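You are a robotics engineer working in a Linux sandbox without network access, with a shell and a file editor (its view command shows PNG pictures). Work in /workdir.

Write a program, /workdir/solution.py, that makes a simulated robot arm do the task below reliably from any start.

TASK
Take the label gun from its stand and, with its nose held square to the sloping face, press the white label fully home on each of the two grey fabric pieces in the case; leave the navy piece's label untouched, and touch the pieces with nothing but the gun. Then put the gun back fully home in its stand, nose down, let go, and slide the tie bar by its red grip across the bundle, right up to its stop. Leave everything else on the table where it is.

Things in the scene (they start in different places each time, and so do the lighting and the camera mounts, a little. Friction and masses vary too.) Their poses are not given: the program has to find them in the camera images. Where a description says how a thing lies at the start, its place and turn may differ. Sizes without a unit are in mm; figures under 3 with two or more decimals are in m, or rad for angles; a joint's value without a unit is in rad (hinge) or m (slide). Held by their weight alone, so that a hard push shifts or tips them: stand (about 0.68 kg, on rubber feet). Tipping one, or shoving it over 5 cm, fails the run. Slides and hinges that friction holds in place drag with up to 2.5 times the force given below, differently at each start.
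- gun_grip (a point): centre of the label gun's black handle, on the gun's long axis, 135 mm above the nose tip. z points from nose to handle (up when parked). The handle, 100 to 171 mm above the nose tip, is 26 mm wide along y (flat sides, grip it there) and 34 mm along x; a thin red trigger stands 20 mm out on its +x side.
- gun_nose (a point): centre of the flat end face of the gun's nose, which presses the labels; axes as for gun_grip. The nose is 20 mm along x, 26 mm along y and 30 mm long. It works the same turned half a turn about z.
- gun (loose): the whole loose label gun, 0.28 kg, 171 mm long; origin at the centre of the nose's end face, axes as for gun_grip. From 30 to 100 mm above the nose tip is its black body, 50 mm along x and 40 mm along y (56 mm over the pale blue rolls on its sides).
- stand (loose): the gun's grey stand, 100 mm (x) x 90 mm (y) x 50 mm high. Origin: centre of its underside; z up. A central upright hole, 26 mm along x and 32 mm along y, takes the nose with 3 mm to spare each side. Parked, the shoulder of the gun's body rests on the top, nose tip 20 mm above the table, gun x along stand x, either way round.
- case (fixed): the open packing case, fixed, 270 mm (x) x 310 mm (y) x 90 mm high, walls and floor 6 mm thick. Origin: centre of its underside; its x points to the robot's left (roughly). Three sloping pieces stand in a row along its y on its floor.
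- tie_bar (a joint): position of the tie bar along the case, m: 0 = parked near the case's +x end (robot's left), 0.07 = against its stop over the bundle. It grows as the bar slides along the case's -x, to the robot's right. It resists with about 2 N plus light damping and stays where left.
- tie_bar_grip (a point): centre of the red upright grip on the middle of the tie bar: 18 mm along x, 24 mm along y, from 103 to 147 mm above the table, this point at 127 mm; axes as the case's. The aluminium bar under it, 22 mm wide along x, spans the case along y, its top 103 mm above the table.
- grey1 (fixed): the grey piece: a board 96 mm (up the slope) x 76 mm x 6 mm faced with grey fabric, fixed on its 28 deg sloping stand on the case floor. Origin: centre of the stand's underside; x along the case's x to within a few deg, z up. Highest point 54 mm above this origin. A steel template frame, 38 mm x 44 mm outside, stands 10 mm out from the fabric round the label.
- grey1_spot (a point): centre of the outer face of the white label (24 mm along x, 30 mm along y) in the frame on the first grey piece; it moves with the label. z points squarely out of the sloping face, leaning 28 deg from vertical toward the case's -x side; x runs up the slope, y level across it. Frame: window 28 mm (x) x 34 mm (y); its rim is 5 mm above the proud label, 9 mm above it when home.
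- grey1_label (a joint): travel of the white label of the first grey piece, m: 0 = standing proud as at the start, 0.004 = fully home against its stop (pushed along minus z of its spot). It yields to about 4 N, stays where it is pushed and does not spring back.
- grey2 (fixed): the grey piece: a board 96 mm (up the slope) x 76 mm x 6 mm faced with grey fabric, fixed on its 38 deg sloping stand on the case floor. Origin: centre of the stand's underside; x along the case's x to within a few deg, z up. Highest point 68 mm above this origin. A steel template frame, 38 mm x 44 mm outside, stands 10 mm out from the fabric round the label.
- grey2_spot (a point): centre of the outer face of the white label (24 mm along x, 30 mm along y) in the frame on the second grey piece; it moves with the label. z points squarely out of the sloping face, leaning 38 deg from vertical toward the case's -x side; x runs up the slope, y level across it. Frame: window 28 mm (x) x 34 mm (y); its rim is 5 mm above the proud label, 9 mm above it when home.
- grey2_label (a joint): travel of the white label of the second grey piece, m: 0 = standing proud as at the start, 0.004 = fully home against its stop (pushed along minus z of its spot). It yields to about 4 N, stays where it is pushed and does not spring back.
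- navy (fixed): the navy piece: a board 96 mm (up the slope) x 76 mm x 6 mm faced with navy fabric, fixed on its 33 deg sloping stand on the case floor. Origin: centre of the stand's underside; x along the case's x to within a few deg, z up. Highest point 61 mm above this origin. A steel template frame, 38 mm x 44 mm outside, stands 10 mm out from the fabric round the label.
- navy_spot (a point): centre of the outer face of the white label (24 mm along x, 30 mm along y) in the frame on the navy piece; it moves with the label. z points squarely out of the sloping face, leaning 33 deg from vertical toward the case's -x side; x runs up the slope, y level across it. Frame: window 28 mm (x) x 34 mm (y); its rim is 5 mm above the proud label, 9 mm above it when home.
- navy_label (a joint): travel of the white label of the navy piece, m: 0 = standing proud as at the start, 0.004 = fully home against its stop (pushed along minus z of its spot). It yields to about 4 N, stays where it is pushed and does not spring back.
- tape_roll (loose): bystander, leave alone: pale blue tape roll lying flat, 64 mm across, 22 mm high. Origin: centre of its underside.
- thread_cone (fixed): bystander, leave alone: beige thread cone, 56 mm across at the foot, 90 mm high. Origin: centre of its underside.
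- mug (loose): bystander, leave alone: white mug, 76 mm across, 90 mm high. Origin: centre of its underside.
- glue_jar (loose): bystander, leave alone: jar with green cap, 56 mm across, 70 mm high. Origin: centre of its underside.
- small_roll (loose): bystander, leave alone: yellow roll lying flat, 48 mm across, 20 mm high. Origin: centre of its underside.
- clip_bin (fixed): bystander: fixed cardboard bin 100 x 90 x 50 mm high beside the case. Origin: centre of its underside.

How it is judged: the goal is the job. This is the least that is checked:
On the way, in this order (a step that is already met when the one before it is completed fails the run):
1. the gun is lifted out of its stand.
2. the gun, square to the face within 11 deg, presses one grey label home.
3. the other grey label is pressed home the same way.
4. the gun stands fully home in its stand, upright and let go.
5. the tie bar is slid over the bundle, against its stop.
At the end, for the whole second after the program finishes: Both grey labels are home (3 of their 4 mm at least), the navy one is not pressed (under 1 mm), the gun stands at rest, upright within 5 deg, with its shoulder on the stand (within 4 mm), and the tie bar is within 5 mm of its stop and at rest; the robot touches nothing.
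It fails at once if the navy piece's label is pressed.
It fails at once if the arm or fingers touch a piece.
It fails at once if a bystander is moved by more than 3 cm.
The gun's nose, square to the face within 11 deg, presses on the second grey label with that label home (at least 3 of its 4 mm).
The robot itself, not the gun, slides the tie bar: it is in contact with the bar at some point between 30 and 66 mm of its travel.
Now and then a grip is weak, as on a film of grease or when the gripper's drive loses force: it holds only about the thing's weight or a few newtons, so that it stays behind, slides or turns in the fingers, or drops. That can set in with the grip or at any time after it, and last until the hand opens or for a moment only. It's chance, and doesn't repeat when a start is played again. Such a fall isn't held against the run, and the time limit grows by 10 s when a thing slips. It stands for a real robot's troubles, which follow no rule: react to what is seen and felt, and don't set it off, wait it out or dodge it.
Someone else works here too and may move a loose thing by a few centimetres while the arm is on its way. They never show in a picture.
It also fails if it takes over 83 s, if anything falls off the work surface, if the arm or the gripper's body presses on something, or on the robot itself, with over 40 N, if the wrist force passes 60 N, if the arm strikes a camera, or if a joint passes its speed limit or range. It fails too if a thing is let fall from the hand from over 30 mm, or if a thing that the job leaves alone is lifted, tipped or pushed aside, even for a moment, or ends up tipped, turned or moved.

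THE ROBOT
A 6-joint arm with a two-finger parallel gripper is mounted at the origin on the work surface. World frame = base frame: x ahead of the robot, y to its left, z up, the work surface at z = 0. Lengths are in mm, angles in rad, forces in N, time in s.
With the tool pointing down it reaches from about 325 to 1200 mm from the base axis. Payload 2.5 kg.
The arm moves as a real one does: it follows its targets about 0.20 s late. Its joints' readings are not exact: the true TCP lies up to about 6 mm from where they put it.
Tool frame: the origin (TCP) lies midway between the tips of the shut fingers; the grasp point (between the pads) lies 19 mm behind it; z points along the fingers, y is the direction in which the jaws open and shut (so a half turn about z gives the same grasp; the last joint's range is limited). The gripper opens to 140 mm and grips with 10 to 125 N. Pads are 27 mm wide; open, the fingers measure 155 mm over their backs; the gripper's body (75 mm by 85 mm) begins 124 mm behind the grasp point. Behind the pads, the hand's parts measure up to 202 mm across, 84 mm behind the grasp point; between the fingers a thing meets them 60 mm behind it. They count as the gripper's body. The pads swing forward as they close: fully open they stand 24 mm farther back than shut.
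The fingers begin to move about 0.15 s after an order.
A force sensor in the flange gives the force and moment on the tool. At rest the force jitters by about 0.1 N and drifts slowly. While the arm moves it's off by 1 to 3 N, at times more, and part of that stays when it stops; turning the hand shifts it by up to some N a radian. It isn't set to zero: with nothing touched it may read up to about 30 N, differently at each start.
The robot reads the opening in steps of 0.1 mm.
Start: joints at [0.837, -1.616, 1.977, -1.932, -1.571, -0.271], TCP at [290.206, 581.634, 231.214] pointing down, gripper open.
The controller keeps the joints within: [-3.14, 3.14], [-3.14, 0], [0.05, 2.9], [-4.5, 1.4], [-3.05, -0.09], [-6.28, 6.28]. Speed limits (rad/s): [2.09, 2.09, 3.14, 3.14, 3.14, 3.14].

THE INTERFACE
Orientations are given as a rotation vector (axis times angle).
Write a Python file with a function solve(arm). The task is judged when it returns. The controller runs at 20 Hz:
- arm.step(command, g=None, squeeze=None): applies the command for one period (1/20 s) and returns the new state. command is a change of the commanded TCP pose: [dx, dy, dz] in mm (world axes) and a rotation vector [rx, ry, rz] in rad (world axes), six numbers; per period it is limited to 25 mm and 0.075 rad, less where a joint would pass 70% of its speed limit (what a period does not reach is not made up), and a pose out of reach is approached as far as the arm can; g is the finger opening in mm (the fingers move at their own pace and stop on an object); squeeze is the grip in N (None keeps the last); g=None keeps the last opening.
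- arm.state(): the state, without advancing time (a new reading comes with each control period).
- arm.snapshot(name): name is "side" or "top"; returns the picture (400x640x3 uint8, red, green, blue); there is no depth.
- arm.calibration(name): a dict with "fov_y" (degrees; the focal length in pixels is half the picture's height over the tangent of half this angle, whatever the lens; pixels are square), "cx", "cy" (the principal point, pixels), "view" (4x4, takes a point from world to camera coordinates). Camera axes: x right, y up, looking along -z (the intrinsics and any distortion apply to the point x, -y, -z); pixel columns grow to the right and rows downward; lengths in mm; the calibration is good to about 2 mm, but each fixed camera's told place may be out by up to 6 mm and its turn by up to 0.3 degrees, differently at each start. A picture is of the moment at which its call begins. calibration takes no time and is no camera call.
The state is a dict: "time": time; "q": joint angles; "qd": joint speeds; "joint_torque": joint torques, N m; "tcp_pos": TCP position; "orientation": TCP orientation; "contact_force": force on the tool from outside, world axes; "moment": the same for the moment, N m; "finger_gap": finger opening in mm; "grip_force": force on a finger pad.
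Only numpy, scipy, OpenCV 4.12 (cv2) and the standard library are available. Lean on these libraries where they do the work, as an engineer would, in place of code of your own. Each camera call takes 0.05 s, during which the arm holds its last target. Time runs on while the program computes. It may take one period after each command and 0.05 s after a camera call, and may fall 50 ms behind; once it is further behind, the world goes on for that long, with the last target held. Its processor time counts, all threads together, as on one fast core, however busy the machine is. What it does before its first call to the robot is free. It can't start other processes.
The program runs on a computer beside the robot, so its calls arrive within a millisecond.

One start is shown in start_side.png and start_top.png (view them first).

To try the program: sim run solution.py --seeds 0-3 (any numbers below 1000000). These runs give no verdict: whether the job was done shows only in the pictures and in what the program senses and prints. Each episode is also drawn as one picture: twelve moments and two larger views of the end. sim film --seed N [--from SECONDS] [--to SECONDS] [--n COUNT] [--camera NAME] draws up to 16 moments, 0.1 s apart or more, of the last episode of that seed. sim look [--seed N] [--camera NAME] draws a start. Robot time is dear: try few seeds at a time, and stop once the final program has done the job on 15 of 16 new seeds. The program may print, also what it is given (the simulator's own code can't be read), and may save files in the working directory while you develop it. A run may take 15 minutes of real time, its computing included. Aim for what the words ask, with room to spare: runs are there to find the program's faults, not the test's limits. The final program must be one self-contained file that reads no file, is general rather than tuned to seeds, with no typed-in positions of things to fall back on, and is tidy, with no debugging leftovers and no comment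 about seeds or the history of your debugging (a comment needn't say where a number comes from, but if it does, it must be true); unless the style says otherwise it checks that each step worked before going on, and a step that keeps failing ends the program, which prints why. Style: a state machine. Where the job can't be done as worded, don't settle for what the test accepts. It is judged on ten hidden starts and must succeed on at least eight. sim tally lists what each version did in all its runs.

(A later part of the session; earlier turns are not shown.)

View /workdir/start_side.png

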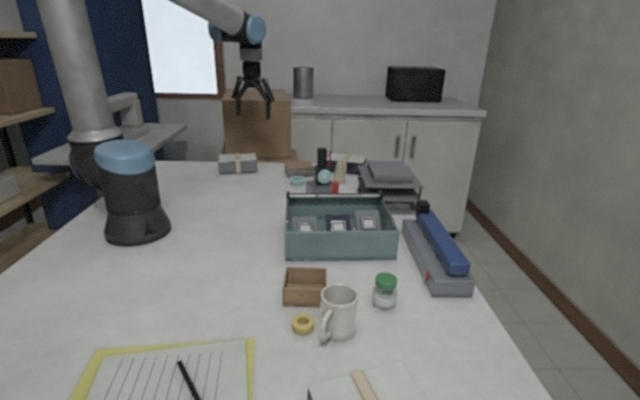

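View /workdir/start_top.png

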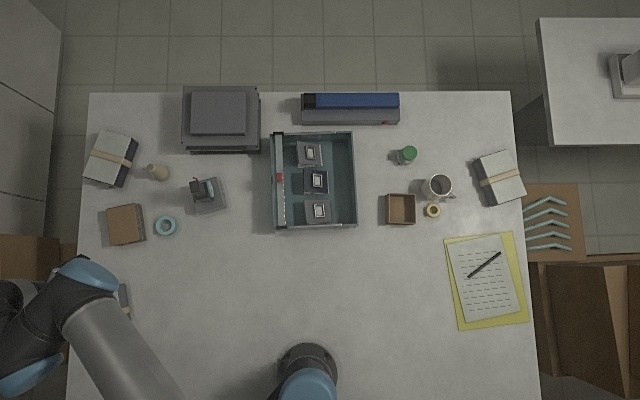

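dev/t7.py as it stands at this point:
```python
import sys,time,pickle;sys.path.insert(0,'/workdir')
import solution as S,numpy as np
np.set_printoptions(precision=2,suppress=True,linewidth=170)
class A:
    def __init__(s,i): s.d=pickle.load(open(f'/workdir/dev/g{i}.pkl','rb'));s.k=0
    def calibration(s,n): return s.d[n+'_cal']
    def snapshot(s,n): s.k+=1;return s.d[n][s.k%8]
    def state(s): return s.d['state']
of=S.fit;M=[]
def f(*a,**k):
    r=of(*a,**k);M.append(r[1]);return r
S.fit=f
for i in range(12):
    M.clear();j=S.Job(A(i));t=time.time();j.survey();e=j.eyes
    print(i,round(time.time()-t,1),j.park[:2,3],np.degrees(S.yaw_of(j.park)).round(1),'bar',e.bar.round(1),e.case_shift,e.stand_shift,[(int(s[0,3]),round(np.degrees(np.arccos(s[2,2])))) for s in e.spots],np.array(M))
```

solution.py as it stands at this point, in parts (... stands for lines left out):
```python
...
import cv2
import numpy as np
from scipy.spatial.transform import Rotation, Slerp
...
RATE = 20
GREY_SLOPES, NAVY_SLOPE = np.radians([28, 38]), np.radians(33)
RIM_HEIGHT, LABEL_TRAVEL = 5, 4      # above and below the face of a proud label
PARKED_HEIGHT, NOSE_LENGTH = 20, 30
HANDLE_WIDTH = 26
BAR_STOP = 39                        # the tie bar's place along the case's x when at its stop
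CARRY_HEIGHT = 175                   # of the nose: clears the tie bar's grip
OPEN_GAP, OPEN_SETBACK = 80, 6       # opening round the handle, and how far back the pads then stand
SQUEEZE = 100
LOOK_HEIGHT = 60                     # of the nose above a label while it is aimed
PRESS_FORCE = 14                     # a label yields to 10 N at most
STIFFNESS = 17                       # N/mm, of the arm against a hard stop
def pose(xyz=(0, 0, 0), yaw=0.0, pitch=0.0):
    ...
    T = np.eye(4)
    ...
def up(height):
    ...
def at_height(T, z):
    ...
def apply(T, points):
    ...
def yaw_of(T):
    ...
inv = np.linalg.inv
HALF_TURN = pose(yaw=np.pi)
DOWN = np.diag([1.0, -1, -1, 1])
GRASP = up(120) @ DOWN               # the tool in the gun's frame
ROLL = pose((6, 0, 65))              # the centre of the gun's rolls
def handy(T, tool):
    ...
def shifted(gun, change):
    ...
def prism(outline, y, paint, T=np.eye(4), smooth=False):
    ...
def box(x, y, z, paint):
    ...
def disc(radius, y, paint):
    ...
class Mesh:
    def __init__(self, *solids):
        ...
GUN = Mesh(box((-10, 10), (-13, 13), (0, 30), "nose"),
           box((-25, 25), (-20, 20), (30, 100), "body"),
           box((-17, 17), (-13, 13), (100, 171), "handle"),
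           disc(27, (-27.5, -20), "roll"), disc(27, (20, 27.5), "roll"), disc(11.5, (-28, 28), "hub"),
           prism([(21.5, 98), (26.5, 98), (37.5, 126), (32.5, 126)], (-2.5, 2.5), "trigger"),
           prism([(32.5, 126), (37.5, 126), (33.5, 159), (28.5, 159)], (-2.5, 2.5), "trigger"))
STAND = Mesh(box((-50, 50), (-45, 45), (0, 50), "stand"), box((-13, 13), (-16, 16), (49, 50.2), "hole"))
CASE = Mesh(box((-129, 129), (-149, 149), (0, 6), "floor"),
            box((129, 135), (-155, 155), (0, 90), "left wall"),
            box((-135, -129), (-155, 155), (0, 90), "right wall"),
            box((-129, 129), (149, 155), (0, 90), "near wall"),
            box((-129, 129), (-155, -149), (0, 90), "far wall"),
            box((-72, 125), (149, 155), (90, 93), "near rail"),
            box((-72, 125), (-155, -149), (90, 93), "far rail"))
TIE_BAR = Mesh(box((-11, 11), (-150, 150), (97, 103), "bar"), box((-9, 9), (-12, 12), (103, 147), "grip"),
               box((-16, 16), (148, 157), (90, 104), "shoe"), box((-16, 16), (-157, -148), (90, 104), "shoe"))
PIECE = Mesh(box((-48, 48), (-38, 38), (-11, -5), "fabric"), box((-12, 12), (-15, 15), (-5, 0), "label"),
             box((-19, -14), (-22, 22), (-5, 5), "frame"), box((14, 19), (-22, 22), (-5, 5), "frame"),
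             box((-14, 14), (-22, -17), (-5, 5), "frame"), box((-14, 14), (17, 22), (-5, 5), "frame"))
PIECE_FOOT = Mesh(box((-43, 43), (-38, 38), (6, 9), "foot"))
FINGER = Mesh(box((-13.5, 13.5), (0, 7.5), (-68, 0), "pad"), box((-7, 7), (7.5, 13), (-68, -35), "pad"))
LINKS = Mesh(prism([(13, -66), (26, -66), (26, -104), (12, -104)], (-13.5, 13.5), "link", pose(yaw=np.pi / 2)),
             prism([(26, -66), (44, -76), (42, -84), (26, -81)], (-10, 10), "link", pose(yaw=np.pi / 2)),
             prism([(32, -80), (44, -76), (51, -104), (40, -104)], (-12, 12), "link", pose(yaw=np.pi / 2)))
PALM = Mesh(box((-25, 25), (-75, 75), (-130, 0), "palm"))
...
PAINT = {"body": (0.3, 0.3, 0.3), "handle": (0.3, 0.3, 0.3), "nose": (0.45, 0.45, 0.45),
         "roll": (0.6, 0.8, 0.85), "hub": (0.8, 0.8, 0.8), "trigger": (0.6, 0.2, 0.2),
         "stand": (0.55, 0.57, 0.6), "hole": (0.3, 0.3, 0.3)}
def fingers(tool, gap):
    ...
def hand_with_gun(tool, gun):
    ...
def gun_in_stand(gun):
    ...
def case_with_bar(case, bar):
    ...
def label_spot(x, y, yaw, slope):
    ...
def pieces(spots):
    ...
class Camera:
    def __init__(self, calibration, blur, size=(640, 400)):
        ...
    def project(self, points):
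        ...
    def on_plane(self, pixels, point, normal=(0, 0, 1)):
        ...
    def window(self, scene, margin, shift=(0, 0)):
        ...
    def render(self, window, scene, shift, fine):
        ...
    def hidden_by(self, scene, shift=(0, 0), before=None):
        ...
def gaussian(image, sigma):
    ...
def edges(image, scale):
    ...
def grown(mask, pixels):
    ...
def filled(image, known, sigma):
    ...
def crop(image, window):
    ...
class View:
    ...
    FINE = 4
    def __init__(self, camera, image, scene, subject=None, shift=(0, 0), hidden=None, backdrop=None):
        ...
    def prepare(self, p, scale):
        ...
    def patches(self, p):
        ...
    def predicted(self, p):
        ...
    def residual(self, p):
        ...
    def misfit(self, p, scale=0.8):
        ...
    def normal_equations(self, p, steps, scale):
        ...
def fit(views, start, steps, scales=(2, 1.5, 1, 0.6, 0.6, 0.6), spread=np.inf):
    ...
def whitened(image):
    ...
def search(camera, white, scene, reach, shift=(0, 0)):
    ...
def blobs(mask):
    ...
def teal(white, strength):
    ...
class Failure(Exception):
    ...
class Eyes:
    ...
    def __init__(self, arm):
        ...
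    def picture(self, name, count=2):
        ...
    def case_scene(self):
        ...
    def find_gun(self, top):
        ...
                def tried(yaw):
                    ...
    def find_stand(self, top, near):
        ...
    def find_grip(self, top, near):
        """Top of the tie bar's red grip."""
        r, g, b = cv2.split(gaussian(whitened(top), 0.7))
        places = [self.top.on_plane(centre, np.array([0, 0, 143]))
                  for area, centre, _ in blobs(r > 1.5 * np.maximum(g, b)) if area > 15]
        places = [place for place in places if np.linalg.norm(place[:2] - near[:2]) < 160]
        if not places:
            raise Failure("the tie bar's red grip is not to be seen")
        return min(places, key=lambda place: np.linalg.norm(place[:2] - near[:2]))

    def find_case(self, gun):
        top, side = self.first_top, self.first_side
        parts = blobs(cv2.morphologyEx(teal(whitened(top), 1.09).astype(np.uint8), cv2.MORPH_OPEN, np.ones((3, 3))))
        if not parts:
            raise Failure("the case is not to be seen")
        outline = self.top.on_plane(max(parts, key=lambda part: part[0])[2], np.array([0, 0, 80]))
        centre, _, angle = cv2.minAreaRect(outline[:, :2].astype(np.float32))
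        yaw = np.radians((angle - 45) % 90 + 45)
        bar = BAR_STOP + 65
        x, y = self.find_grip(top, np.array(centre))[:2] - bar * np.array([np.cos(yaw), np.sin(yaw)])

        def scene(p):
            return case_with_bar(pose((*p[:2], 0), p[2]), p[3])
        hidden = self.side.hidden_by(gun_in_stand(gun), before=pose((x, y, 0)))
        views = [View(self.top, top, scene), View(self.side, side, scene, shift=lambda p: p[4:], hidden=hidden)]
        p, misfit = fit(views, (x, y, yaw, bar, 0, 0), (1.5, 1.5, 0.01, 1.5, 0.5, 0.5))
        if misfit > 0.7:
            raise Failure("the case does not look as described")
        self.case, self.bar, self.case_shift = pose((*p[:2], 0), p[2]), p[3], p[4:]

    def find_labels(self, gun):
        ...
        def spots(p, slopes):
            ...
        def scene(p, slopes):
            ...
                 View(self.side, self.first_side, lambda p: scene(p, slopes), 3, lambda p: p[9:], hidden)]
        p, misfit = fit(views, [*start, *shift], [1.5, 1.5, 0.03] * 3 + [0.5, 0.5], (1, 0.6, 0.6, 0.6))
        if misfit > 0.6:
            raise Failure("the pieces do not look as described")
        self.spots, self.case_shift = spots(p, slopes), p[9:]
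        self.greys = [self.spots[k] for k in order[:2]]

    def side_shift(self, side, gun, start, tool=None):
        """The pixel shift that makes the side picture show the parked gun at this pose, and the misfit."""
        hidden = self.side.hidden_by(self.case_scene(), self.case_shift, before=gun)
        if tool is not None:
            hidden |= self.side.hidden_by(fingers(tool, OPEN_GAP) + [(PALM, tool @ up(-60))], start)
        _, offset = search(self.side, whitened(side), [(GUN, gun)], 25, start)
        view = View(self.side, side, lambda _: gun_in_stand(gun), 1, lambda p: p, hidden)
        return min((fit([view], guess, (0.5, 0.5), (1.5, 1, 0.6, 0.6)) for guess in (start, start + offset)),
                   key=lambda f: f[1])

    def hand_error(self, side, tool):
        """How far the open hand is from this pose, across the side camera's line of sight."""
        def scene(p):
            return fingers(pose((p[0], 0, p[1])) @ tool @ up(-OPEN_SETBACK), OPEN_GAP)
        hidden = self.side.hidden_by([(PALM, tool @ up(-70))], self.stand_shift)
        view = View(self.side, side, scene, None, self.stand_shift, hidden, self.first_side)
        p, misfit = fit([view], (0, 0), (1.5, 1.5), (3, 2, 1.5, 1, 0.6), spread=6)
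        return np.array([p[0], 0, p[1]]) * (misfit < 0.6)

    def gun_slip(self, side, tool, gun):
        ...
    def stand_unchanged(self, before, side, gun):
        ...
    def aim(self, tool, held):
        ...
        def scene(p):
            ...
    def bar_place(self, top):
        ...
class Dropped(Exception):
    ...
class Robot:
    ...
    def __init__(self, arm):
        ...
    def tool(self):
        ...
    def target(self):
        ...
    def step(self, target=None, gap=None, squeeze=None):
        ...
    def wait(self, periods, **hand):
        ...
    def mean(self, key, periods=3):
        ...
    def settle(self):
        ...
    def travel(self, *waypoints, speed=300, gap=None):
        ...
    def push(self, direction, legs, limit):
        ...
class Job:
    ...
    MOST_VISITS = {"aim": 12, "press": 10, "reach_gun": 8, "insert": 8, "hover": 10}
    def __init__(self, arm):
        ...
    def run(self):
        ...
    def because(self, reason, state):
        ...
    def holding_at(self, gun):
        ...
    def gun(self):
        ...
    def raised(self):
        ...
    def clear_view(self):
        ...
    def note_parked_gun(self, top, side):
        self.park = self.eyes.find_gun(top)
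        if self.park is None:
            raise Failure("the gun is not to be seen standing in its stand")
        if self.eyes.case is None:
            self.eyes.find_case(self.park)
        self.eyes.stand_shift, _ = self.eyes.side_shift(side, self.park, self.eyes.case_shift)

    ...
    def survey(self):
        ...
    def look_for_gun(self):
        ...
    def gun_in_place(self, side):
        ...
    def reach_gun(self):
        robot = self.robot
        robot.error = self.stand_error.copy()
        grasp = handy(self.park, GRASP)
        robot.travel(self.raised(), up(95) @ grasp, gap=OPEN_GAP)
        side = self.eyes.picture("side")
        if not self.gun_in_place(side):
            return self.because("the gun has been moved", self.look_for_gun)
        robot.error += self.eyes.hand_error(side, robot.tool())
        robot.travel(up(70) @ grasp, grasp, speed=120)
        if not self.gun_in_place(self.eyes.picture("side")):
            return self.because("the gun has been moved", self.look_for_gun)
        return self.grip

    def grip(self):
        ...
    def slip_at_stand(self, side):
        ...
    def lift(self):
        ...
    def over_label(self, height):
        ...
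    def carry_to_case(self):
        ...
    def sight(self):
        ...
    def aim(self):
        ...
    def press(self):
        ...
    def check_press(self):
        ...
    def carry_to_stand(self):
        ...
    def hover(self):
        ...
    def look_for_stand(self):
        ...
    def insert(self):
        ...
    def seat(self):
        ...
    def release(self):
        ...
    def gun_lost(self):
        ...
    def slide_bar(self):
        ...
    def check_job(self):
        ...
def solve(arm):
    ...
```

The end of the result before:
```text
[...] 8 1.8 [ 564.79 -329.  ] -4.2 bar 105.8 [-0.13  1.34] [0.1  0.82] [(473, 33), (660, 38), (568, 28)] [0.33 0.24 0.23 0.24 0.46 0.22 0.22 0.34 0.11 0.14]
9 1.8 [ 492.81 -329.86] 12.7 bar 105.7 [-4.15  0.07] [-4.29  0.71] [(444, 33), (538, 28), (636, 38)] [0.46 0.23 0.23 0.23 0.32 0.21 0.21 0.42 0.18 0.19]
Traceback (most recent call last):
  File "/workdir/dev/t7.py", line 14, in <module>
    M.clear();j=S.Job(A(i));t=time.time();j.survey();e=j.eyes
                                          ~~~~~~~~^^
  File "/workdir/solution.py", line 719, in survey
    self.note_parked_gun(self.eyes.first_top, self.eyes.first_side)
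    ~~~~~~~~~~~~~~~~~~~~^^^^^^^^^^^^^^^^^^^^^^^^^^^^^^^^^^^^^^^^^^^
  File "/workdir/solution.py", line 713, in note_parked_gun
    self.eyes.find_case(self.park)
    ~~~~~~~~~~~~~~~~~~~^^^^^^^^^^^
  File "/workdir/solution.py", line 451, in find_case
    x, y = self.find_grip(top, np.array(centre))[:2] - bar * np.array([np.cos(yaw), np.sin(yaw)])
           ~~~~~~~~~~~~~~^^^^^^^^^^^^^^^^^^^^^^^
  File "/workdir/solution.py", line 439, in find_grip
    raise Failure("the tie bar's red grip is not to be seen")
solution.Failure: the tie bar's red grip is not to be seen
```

```bash
cd /workdir; python3 - <<'E'
s=open('solution.py').read()
a=s.index("        r, g, b = cv2.split(gaussian(whitened(top), 0.7))\n        places");b=s.index("    def find_case")
s=s[:a]+'''        level = np.array([0, 0, 143])
        r, g, b = cv2.split(gaussian(whitened(top), 1.5))
        nearby = np.zeros(r.shape, np.uint8)
        cv2.circle(nearby, self.top.project((*near[:2], level[2])).astype(int).tolist(), 48, 1, -1)
        redness = (2 * r / (g + b + 0.1) - 1) * nearby
        found = blobs(redness > max(0.6 * redness.max(), 0.1))
        if not found:
            raise Failure("the tie bar's red grip is not to be seen")
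        return self.top.on_plane(max(found, key=lambda blob: blob[0])[1], level)

'''+s[b:]
open('solution.py','w').write(s)
E
OMP_NUM_THREADS=1 python3 dev/t7.py | tail -4
cat > dev/hook.py <<'E'

import pickle as _pk, os as _os, time as _tm
_solve=solve
PROBE=__PROBE__
np.set_printoptions(precision=2,suppress=True,linewidth=170)
def solve(arm):
    rec=dict(pics=[],log=[],ev=[],cal={n:arm.calibration(n) for n in('top','side')});tag=['']
    key='%06d'%(abs(rec['cal']['top']['view'][0,3]*1e4)%1e6);print('key',key)
    class A:
        calibration=staticmethod(arm.calibration);state=staticmethod(arm.state)
        def step(s,*a,**k):
            r=arm.step(*a,**k);rec['log'].append(dict(r,tag=tag[0]));return r
        def snapshot(s,n):
            r=arm.snapshot(n);rec['pics'].append((n,tag[0],arm.state(),r));return r
    J=[]
    def say(*a): print(f"  {arm.state()['time']:5.1f}",*[np.round(x,2) if isinstance(x,(float,np.floating)) else x for x in a])
    def wrap(cls,name,post):
        f=getattr(cls,name)
        def g(self,*a,**k):
            r=f(self,*a,**k);post(self,a,r);return r
        g.__name__=name;setattr(cls,name,g)
    def state(name):
        f=getattr(Job,name)
        def g(self):
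            J[:]=[self];tag[0]=name;rec['ev'].append((name,arm.state()['time'],len(rec['pics']),self.robot.error.copy(),self.held,self.park));return f(self)
        g.__name__=name;setattr(Job,name,g)
    for n in 'survey look_for_gun reach_gun grip lift carry_to_case aim press check_press carry_to_stand hover look_for_stand insert seat release gun_lost slide_bar check_job'.split():
        if hasattr(Job,n):state(n)
    def aimpost(s,a,r): say('aim',r[0],r[1],r[2]*[1,1,57.3],r[3]);rec.setdefault('aims',[]).append((len(rec['pics']),a,r,J[0].labels[0],arm.state()['time']))
    wrap(Eyes,'aim',aimpost)
    wrap(Eyes,'gun_slip',lambda s,a,r:say(tag[0],'slip',None if r is None else r*[1,1,57.3]))
    wrap(Eyes,'side_shift',lambda s,a,r:say(tag[0],'shift',r[0]-a[2],r[1]))
    wrap(Eyes,'hand_error',lambda s,a,r:say('hand',r))
    wrap(Eyes,'bar_place',lambda s,a,r:say('bar',r))
    wrap(Job,'grip',lambda s,a,r:say('gripped',s.robot.error,s.robot.state['finger_gap']))
    def pushpost(s,a,r):
        t,f,st=r;i=np.flatnonzero(f<2);i=min(i[-1]+1,len(t)-1) if len(i) else 0
        say(tag[0],'push to',t[-1],'of',float(sum(l[0] for l in a[1])),'from',t[i],'medF',np.median(f[i:]),'maxF',f.max(),st)
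        if PROBE and tag[0]=='press' and st and t[-1]>9:
            tag[0]='probe';s.wait(3);s.travel(s.tool()@up(-2.5),speed=20);C=s.target();out=[]
            for ax in(0,1):
                for sg in(1,-1):
                    z=s.mean('moment')
                    for k in range(45):
                        s.step(pose(sg*C[:3,ax]*k*.25)@C)
                        if np.linalg.norm(s.state['moment']-z)>.25:break
                    out.append(((s.tool()-C)[:3,3]@C[:3,ax]));s.travel(C,speed=30)
            c=(out[0]+out[1])/2*C[:3,0]+(out[2]+out[3])/2*C[:3,1];spot=J[0].labels[0]
            true=s.tool();true[:3,3]+=c
            say('PROBE',np.array(out),'nose error',-c@spot[:3,:3]);rec.setdefault('probes',[]).append((arm.state()['time'],true,s.error.copy(),t[-1]))
    wrap(Robot,'push',pushpost)
    try:_solve(A())
    finally:
        if J: rec['eyes']={k:v for k,v in vars(J[0].eyes).items() if k not in('arm','top','side')}
        print('states',' '.join(f'{e[0]}@{e[1]:.0f}' for e in rec['ev']))
        _pk.dump(rec,open(f'/workdir/dev/r{key}.pkl','wb'))
E
cat > dev/go.sh <<'E'
cd /workdir; (cat solution.py; sed "s/__PROBE__/$2/" dev/hook.py) > dev/run.py; sim run dev/run.py --seeds $1
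E
bash dev/go.sh 0-3 1
```

```text
6 2.0 [552.58 315.36] 12.5 bar 98.7 [-1.28 -0.46] [-1.32 -0.75] [(675, 33), (578, 28), (485, 38)] [0.4  0.31 0.25 0.25 0.38 0.2  0.2  0.43 0.18 0.2 ]
7 1.9 [ 551.43 -320.03] -5.6 bar 96.8 [ 1.52 -0.57] [ 0.92 -2.1 ] [(548, 33), (455, 38), (640, 28)] [0.35 0.25 0.24 0.25 0.34 0.34 0.34 0.63 0.18 0.19]
8 1.8 [ 564.79 -329.  ] -4.2 bar 105.6 [-0.13  1.35] [0.09 0.81] [(473, 33), (660, 38), (568, 28)] [0.33 0.24 0.23 0.24 0.46 0.22 0.22 0.34 0.11 0.14]
9 1.9 [ 492.81 -329.86] 12.7 bar 106.2 [-4.17  0.13] [-4.3   0.71] [(444, 33), (538, 28), (636, 38)] [0.46 0.23 0.23 0.23 0.32 0.21 0.21 0.42 0.23 0.21]
seed 0: stopped at 93.01 s: out of time (93.01 s, 5.95 s of it while the program computed)
  peaks (forces smoothed over 0.04 s; joint_speed as a share of its limit): {'wrist_N': 18.21, 'joint_speed': 0.51}
  printed:
    key 189519
        1.3 survey shift [-0.2  -0.17] 0.2
        4.1 reach_gun shift [ 0.11 -0.  ] 0.18
        4.1 hand [ 1.56  0.   -1.13]
        5.9 reach_gun shift [ 0.31 -0.1 ] 0.2
        8.3 gripped [ 1.54  0.14 -1.13] 24.38
        9.8 lift slip [ 0.45  1.94 -0.1 ]
       14.1 aim [-0.39  3.72  0.04] 0.23 [-1.98 -3.7   0.82] 0.21
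       16.6 press push to 3.2 of 19.0 from 2.94 medF 8.47 maxF 14.52 True
    17.4 s: the nose met the frame
       19.5 press push to 3.5 of 19.0 from 3.31 medF 9.52 maxF 14.08 True
    20.2 s: the nose met the frame
       22.3 press push to 2.91 of 19.0 from 2.68 medF 9.11 maxF 15.14 True
    23.1 s: the nose met the frame
       25.2 press push to 3.19 of 19.0 from 2.93 medF 8.94 maxF 15.13 True
    26.0 s: the nose met the frame
       28.1 press push to 3.19 of 19.0 from 2.95 medF 8.57 maxF 15.29 True
    30.1 s: the nose does not find the frame's window
       34.0 carry_to_stand slip [-9.57 -1.89  5.78]
    33.5 s: the gun sits differently in the fingers
       35.5 hover slip [ 0.55 -0.75 -1.17]
       37.9 insert push to 10.93 of 11.0 from 10.93 medF -0.36 maxF -0.02 False
       39.8 seat push to 22.19 of 29.07 from 22.19 medF 4.04 maxF 4.04 True
       40.0 seat slip [-0.13  0.21 -0.85]
       42.1 release shift [-0.16 -0.11] 0.18
       43.1 reach_gun shift [-0.12 -0.07] 0.17
       43.1 hand [-1.44  0.   -0.03]
       44.9 reach_gun shift [ 0.05 -0.13] 0.19
       47.1 gripped [ 0.1   0.14 -1.16] 24.38
       48.5 lift slip [ 0.46  1.95 -0.94]
       52.9 aim [-0.11 -0.71  0.11] 0.26 [-2.76 -1.93  0.36] 0.23
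       57.6 press push to 13.71 of 19.0 from 9.55 medF 8.67 maxF 14.21 True
       65.7 PROBE [ 2.2  -6.57  4.12 -4.16] nose error [ 2.18 -0.02 -0.  ]
       68.2 aim [-0.23 -0.17  0.26] 0.26 [-3.83 -2.9   0.33] 0.23
       70.4 aim [ 0.79 -0.11  0.91] 0.29 [-2.74 -0.98 -1.3 ] 0.27
       74.8 press push to 12.43 of 19.0 from 8.17 medF 6.84 maxF 16.72 True
       83.1 PROBE [ 2.25 -6.51  4.8  -3.46] nose error [ 2.13  0.67 -0.  ]
       85.6 aim [0.48 0.01 0.16] 0.32 [-3.71 -0.18 -1.35] 0.28
       88.8 carry_to_stand slip [-0.28 -0.05  0.43]
       90.2 hover slip [ 0.62  1.77 -1.1 ]
       92.7 insert push to 10.93 of 11.0 from 10.93 medF 0.29 maxF 0.52 False
    states survey@0 reach_gun@2 grip@6 lift@8 carry_to_case@10 aim@13 press@14 press@17 press@20 press@23 press@26 carry_to_stand@30 hover@34 insert@35 seat@38 release@40 reach_gun@42 grip@45 lift@47 carry_to_case@49 aim@52 press@53 check_press@67 aim@70 press@70 check_press@85 carry_to_stand@86 hover@89 insert@90 seat@93
seed 1: stopped at 83.00 s: out of time (83.0 s, 4.59 s of it while the program computed)
  peaks (forces smoothed over 0.04 s; joint_speed as a share of its limit): {'wrist_N': 26.01, 'joint_speed': 0.52}
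  printed:
    key 033549
        1.4 survey shift [ 0.22 -0.96] 0.18
        4.3 reach_gun shift [-0.09 -0.23] 0.17
        4.3 hand [-7.61  0.    0.65]
        6.1 reach_gun shift [-0.48 -0.03] 0.2
        8.7 gripped [-7.14  7.24  0.65] 24.51
       10.2 lift slip [-0.39  0.84  0.28]
       14.5 aim [-0.72  2.96 -0.75] 0.21 [2.92 1.03 0.31] 0.2
       17.8 press push to 6.51 of 19.0 from 6.15 medF 10.01 maxF 15.86 True
    18.5 s: the nose met the frame
       21.3 press push to 6.26 of 19.0 from 6.05 medF 10.48 maxF 15.94 True
    22.1 s: the nose met the frame
       26.7 press push to 15.15 of 19.0 from 10.92 medF 5.91 maxF 14.76 True
       34.8 PROBE [ 3.42 -5.11  3.59 -4.65] nose error [ 0.84 -0.53 -0.  ]
       37.2 aim [ 0.1  -0.25  0.5 ] 0.21 [ 2.53  1.7  -1.19] 0.2
       39.5 aim [-0.09  0.72 -0.56] 0.22 [ 1.19  5.33 -2.32] 0.22
       42.6 press push to 6.09 of 19.0 from 5.75 medF 9.41 maxF 16.49 True
    43.4 s: the nose met the frame
       46.1 press push to 5.94 of 19.0 from 5.75 medF 9.36 maxF 15.08 True
    46.8 s: the nose met the frame
       51.4 press push to 14.9 of 19.0 from 10.65 medF 8.92 maxF 16.7 True
       59.2 PROBE [ 2.52 -5.51  4.35 -3.46] nose error [ 1.5   0.45 -0.  ]
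       61.6 aim [ 0.16  0.06 -0.43] 0.22 [ 1.74  4.17 -1.93] 0.22
       65.0 carry_to_stand slip [0.59 2.38 0.04]
       66.4 hover slip [-0.09  0.76 -0.1 ]
       68.8 insert push to 10.99 of 11.0 from 10.99 medF -0.08 maxF 0.29 False
       70.9 seat push to 23.7 of 29.01 from 23.7 medF 5.1 maxF 5.1 True
       71.2 seat slip [-0.86 -0.22  0.99]
       73.2 release shift [-0.07 -0.03] 0.17
       79.7 slide_bar push to 57.02 of 69.62 from 56.75 medF 9.27 maxF 13.8 True
    states survey@0 reach_gun@2 grip@6 lift@9 carry_to_case@10 aim@14 press@15 press@19 press@22 check_press@36 aim@39 press@39 press@43 press@47 check_press@61 carry_to_stand@62 hover@65 insert@66 seat@69 release@71 slide_bar@73 check_job@80
seed 2: ran (71.24 s, 5.29 s of it while the program computed)
  peaks (forces smoothed over 0.04 s; joint_speed as a share of its limit): {'wrist_N': 17.53, 'joint_speed': 0.66}
  printed:
    key 317162
        1.5 survey shift [1.06 0.3 ] 0.27
        4.7 reach_gun shift [ 0.04 -0.11] 0.28
        4.7 hand [-0.    0.   -1.03]
        6.4 reach_gun shift [ 0.15 -0.3 ] 0.34
        8.8 gripped [ 0.03  0.14 -1.03] 24.38
       10.3 lift slip [-0.93  1.45  0.07]
       14.3 aim [2.7  1.63 0.85] 0.24 [-0.92 -3.78 -1.52] 0.24
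       18.8 press push to 12.72 of 19.0 from 8.46 medF 7.83 maxF 15.7 True
       27.0 PROBE [ 2.44 -6.07  3.83 -4.41] nose error [ 1.81 -0.29 -0.  ]
       29.5 aim [ 0.04  0.35 -0.04] 0.26 [-0.78 -3.96 -1.75] 0.24
       32.0 aim [0.56 0.32 1.62] 0.29 [-1.77  2.89 -0.56] 0.28
       36.2 press push to 11.25 of 19.0 from 7.07 medF 5.46 maxF 15.19 True
       44.4 PROBE [ 3.23 -5.32  4.15 -4.15] nose error [ 1.05 -0.   -0.  ]
       46.8 aim [ 0.03  0.   -0.21] 0.3 [-1.41  2.11 -1.16] 0.29
       50.1 carry_to_stand slip [-0.41  2.11 -0.08]
       51.5 hover slip [-1.08  1.31  0.12]
       53.9 insert push to 10.94 of 11.0 from 10.94 medF -0.24 maxF 0.4 False
       56.0 seat push to 23.68 of 29.06 from 23.68 medF 5.94 maxF 5.94 True
       56.3 seat slip [ 0.31  2.41 -0.45]
       58.4 release shift [-0.   -0.04] 0.3
       65.7 slide_bar push to 65.94 of 76.56 from 65.77 medF 9.26 maxF 12.2 True
       69.5 bar 41.2
    69.3 s: done: both grey labels pressed, gun parked, tie bar at its stop
    states survey@0 reach_gun@2 grip@6 lift@9 carry_to_case@10 aim@14 press@14 check_press@29 aim@31 press@32 check_press@46 carry_to_stand@47 hover@50 insert@52 seat@54 release@56 slide_bar@58 check_job@66
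seed 3: ran (75.88 s, 7.92 s of it while the program computed)
  peaks (forces smoothed over 0.04 s; joint_speed as a share of its limit): {'wrist_N': 11.07, 'joint_speed': 0.24}
  printed:
    key 083857
        1.5 survey shift [1.06 0.86] 0.24
        4.6 reach_gun shift [0.   0.19] 0.23
        4.6 hand [-4.03  0.   -1.43]
        6.4 reach_gun shift [-0.01  0.25] 0.24
        8.9 gripped [-4.7  -3.32 -1.43] 24.38
       10.7 lift slip [ 0.51  4.83 -0.11]
    10.2 s: the gun slid in the fingers
       11.4 hover slip [-0.06 -0.03 -0.2 ]
       13.7 insert push to 10.9 of 11.0 from 10.9 medF 0.04 maxF 0.49 False
       15.1 seat push to 18.87 of 29.1 from 18.87 medF 6.28 maxF 6.28 True
       15.7 seat slip [-0.34 -5.22 -0.41]
       17.8 release shift [-0.21  0.15] 0.24
       18.2 reach_gun shift [-0.23  0.12] 0.23
       18.2 hand [0.53 0.   0.39]
       20.1 reach_gun shift [-0.24  0.11] 0.25
       22.5 gripped [-4.2  -3.46 -1.04] 24.38
       24.3 lift slip [-0.35  4.84 -0.25]
    23.8 s: the gun slid in the fingers
       24.9 hover slip [0.2  0.37 0.34]
       27.3 insert push to 10.91 of 11.0 from 10.91 medF -0.07 maxF 0.52 False
       28.7 seat push to 18.84 of 29.09 from 18.84 medF 6.87 maxF 6.87 True
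       29.2 seat slip [-0.5  -4.87 -0.12]
       31.3 release shift [-0.18  0.08] 0.24
       31.9 reach_gun shift [-0.18  0.06] 0.24
       31.9 hand [0.59 0.   0.03]
       33.7 reach_gun shift [-0.2   0.29] 0.23
       35.9 gripped [-3.61 -3.46 -1.01] 24.38
       37.7 lift slip [-0.4   4.83 -0.13]
    37.1 s: the gun slid in the fingers
       38.3 hover slip [ 0.39  0.02 -0.15]
       40.7 insert push to 10.92 of 11.0 from 10.92 medF -0.15 maxF 0.37 False
       42.1 seat push to 18.83 of 29.08 from 18.83 medF 5.3 maxF 5.3 True
       42.7 seat slip [ 0.67 -4.35 -0.78]
       44.8 release shift [-0.08  0.17] 0.24
       45.3 reach_gun shift [-0.07  0.14] 0.24
       45.3 hand [-0.44  0.   -0.24]
       47.1 reach_gun shift [-0.    0.13] 0.23
       49.5 gripped [-4.02 -3.32 -1.24] 24.38
       51.3 lift slip [-0.05  4.75  0.35]
    50.8 s: the gun slid in the fingers
       52.1 hover slip [ 0.57  0.22 -0.95]
       54.4 insert push to 10.93 of 11.0 from 10.93 medF 0.11 maxF 0.54 False
       55.8 seat push to 18.82 of 29.07 from 18.82 medF 4.68 maxF 4.68 True
       56.4 seat slip [ 0.69 -4.64 -1.34]
       58.5 release shift [-0.1   0.04] 0.24
       59.2 reach_gun shift [-0.12 -0.03] 0.25
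       59.2 hand [0.03 0.   0.48]
       61.0 reach_gun shift [-0.08  0.17] 0.24
       63.4 gripped [-3.97 -3.17 -0.76] 25.4
       65.1 lift slip [0.37 4.94 0.02]
    64.7 s: the gun slid in the fingers
       65.8 hover slip [ 0.09  0.35 -0.57]
       68.2 insert push to 10.92 of 11.0 from 10.92 medF -0.09 maxF 0.3 False
       69.7 seat push to 19.12 of 29.08 from 19.12 medF 5.32 maxF 5.32 True
       70.3 seat slip [-0.43 -4.74 -0.53]
       72.4 release shift [-0.23  0.05] 0.24
       72.7 reach_gun shift [-0.23  0.1 ] 0.23
       72.7 hand [-0.04  0.   -0.4 ]
       74.5 reach_gun shift [-0.2   0.24] 0.23
    gave up: step 'grip' keeps failing
    states survey@0 reach_gun@2 grip@6 lift@9 hover@11 insert@11 seat@14 release@16 reach_gun@18 grip@20 lift@22 hover@24 insert@25 seat@27 release@29 reach_gun@31 grip@34 lift@36 hover@38 insert@38 seat@41 release@43 reach_gun@45 grip@47 lift@50 hover@51 insert@52 seat@54 release@56 reach_gun@58 grip@61 lift@63 hover@65 insert@66 seat@68 release@70 reach_gun@72
seed 0 drawn, picture: /workdir/pics/film_19_0.png
seed 1 drawn, picture: /workdir/pics/film_19_1.png
seed 2 drawn, picture: /workdir/pics/film_19_2.png
seed 3 drawn, picture: /workdir/pics/film_19_3.png
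4 run
Traceback (most recent call last):
  File "/workdir/dev/t7.py", line 14, in <module>
    M.clear();j=S.Job(A(i));t=time.time();j.survey();e=j.eyes
                                          ~~~~~~~~^^
  File "/workdir/solution.py", line 722, in survey
    self.eyes.find_labels(self.park)
    ~~~~~~~~~~~~~~~~~~~~~^^^^^^^^^^^
  File "/workdir/solution.py", line 480, in find_labels
    raise Failure("the navy piece can't be told from the grey ones")
solution.Failure: the navy piece can't be told from the grey ones
```

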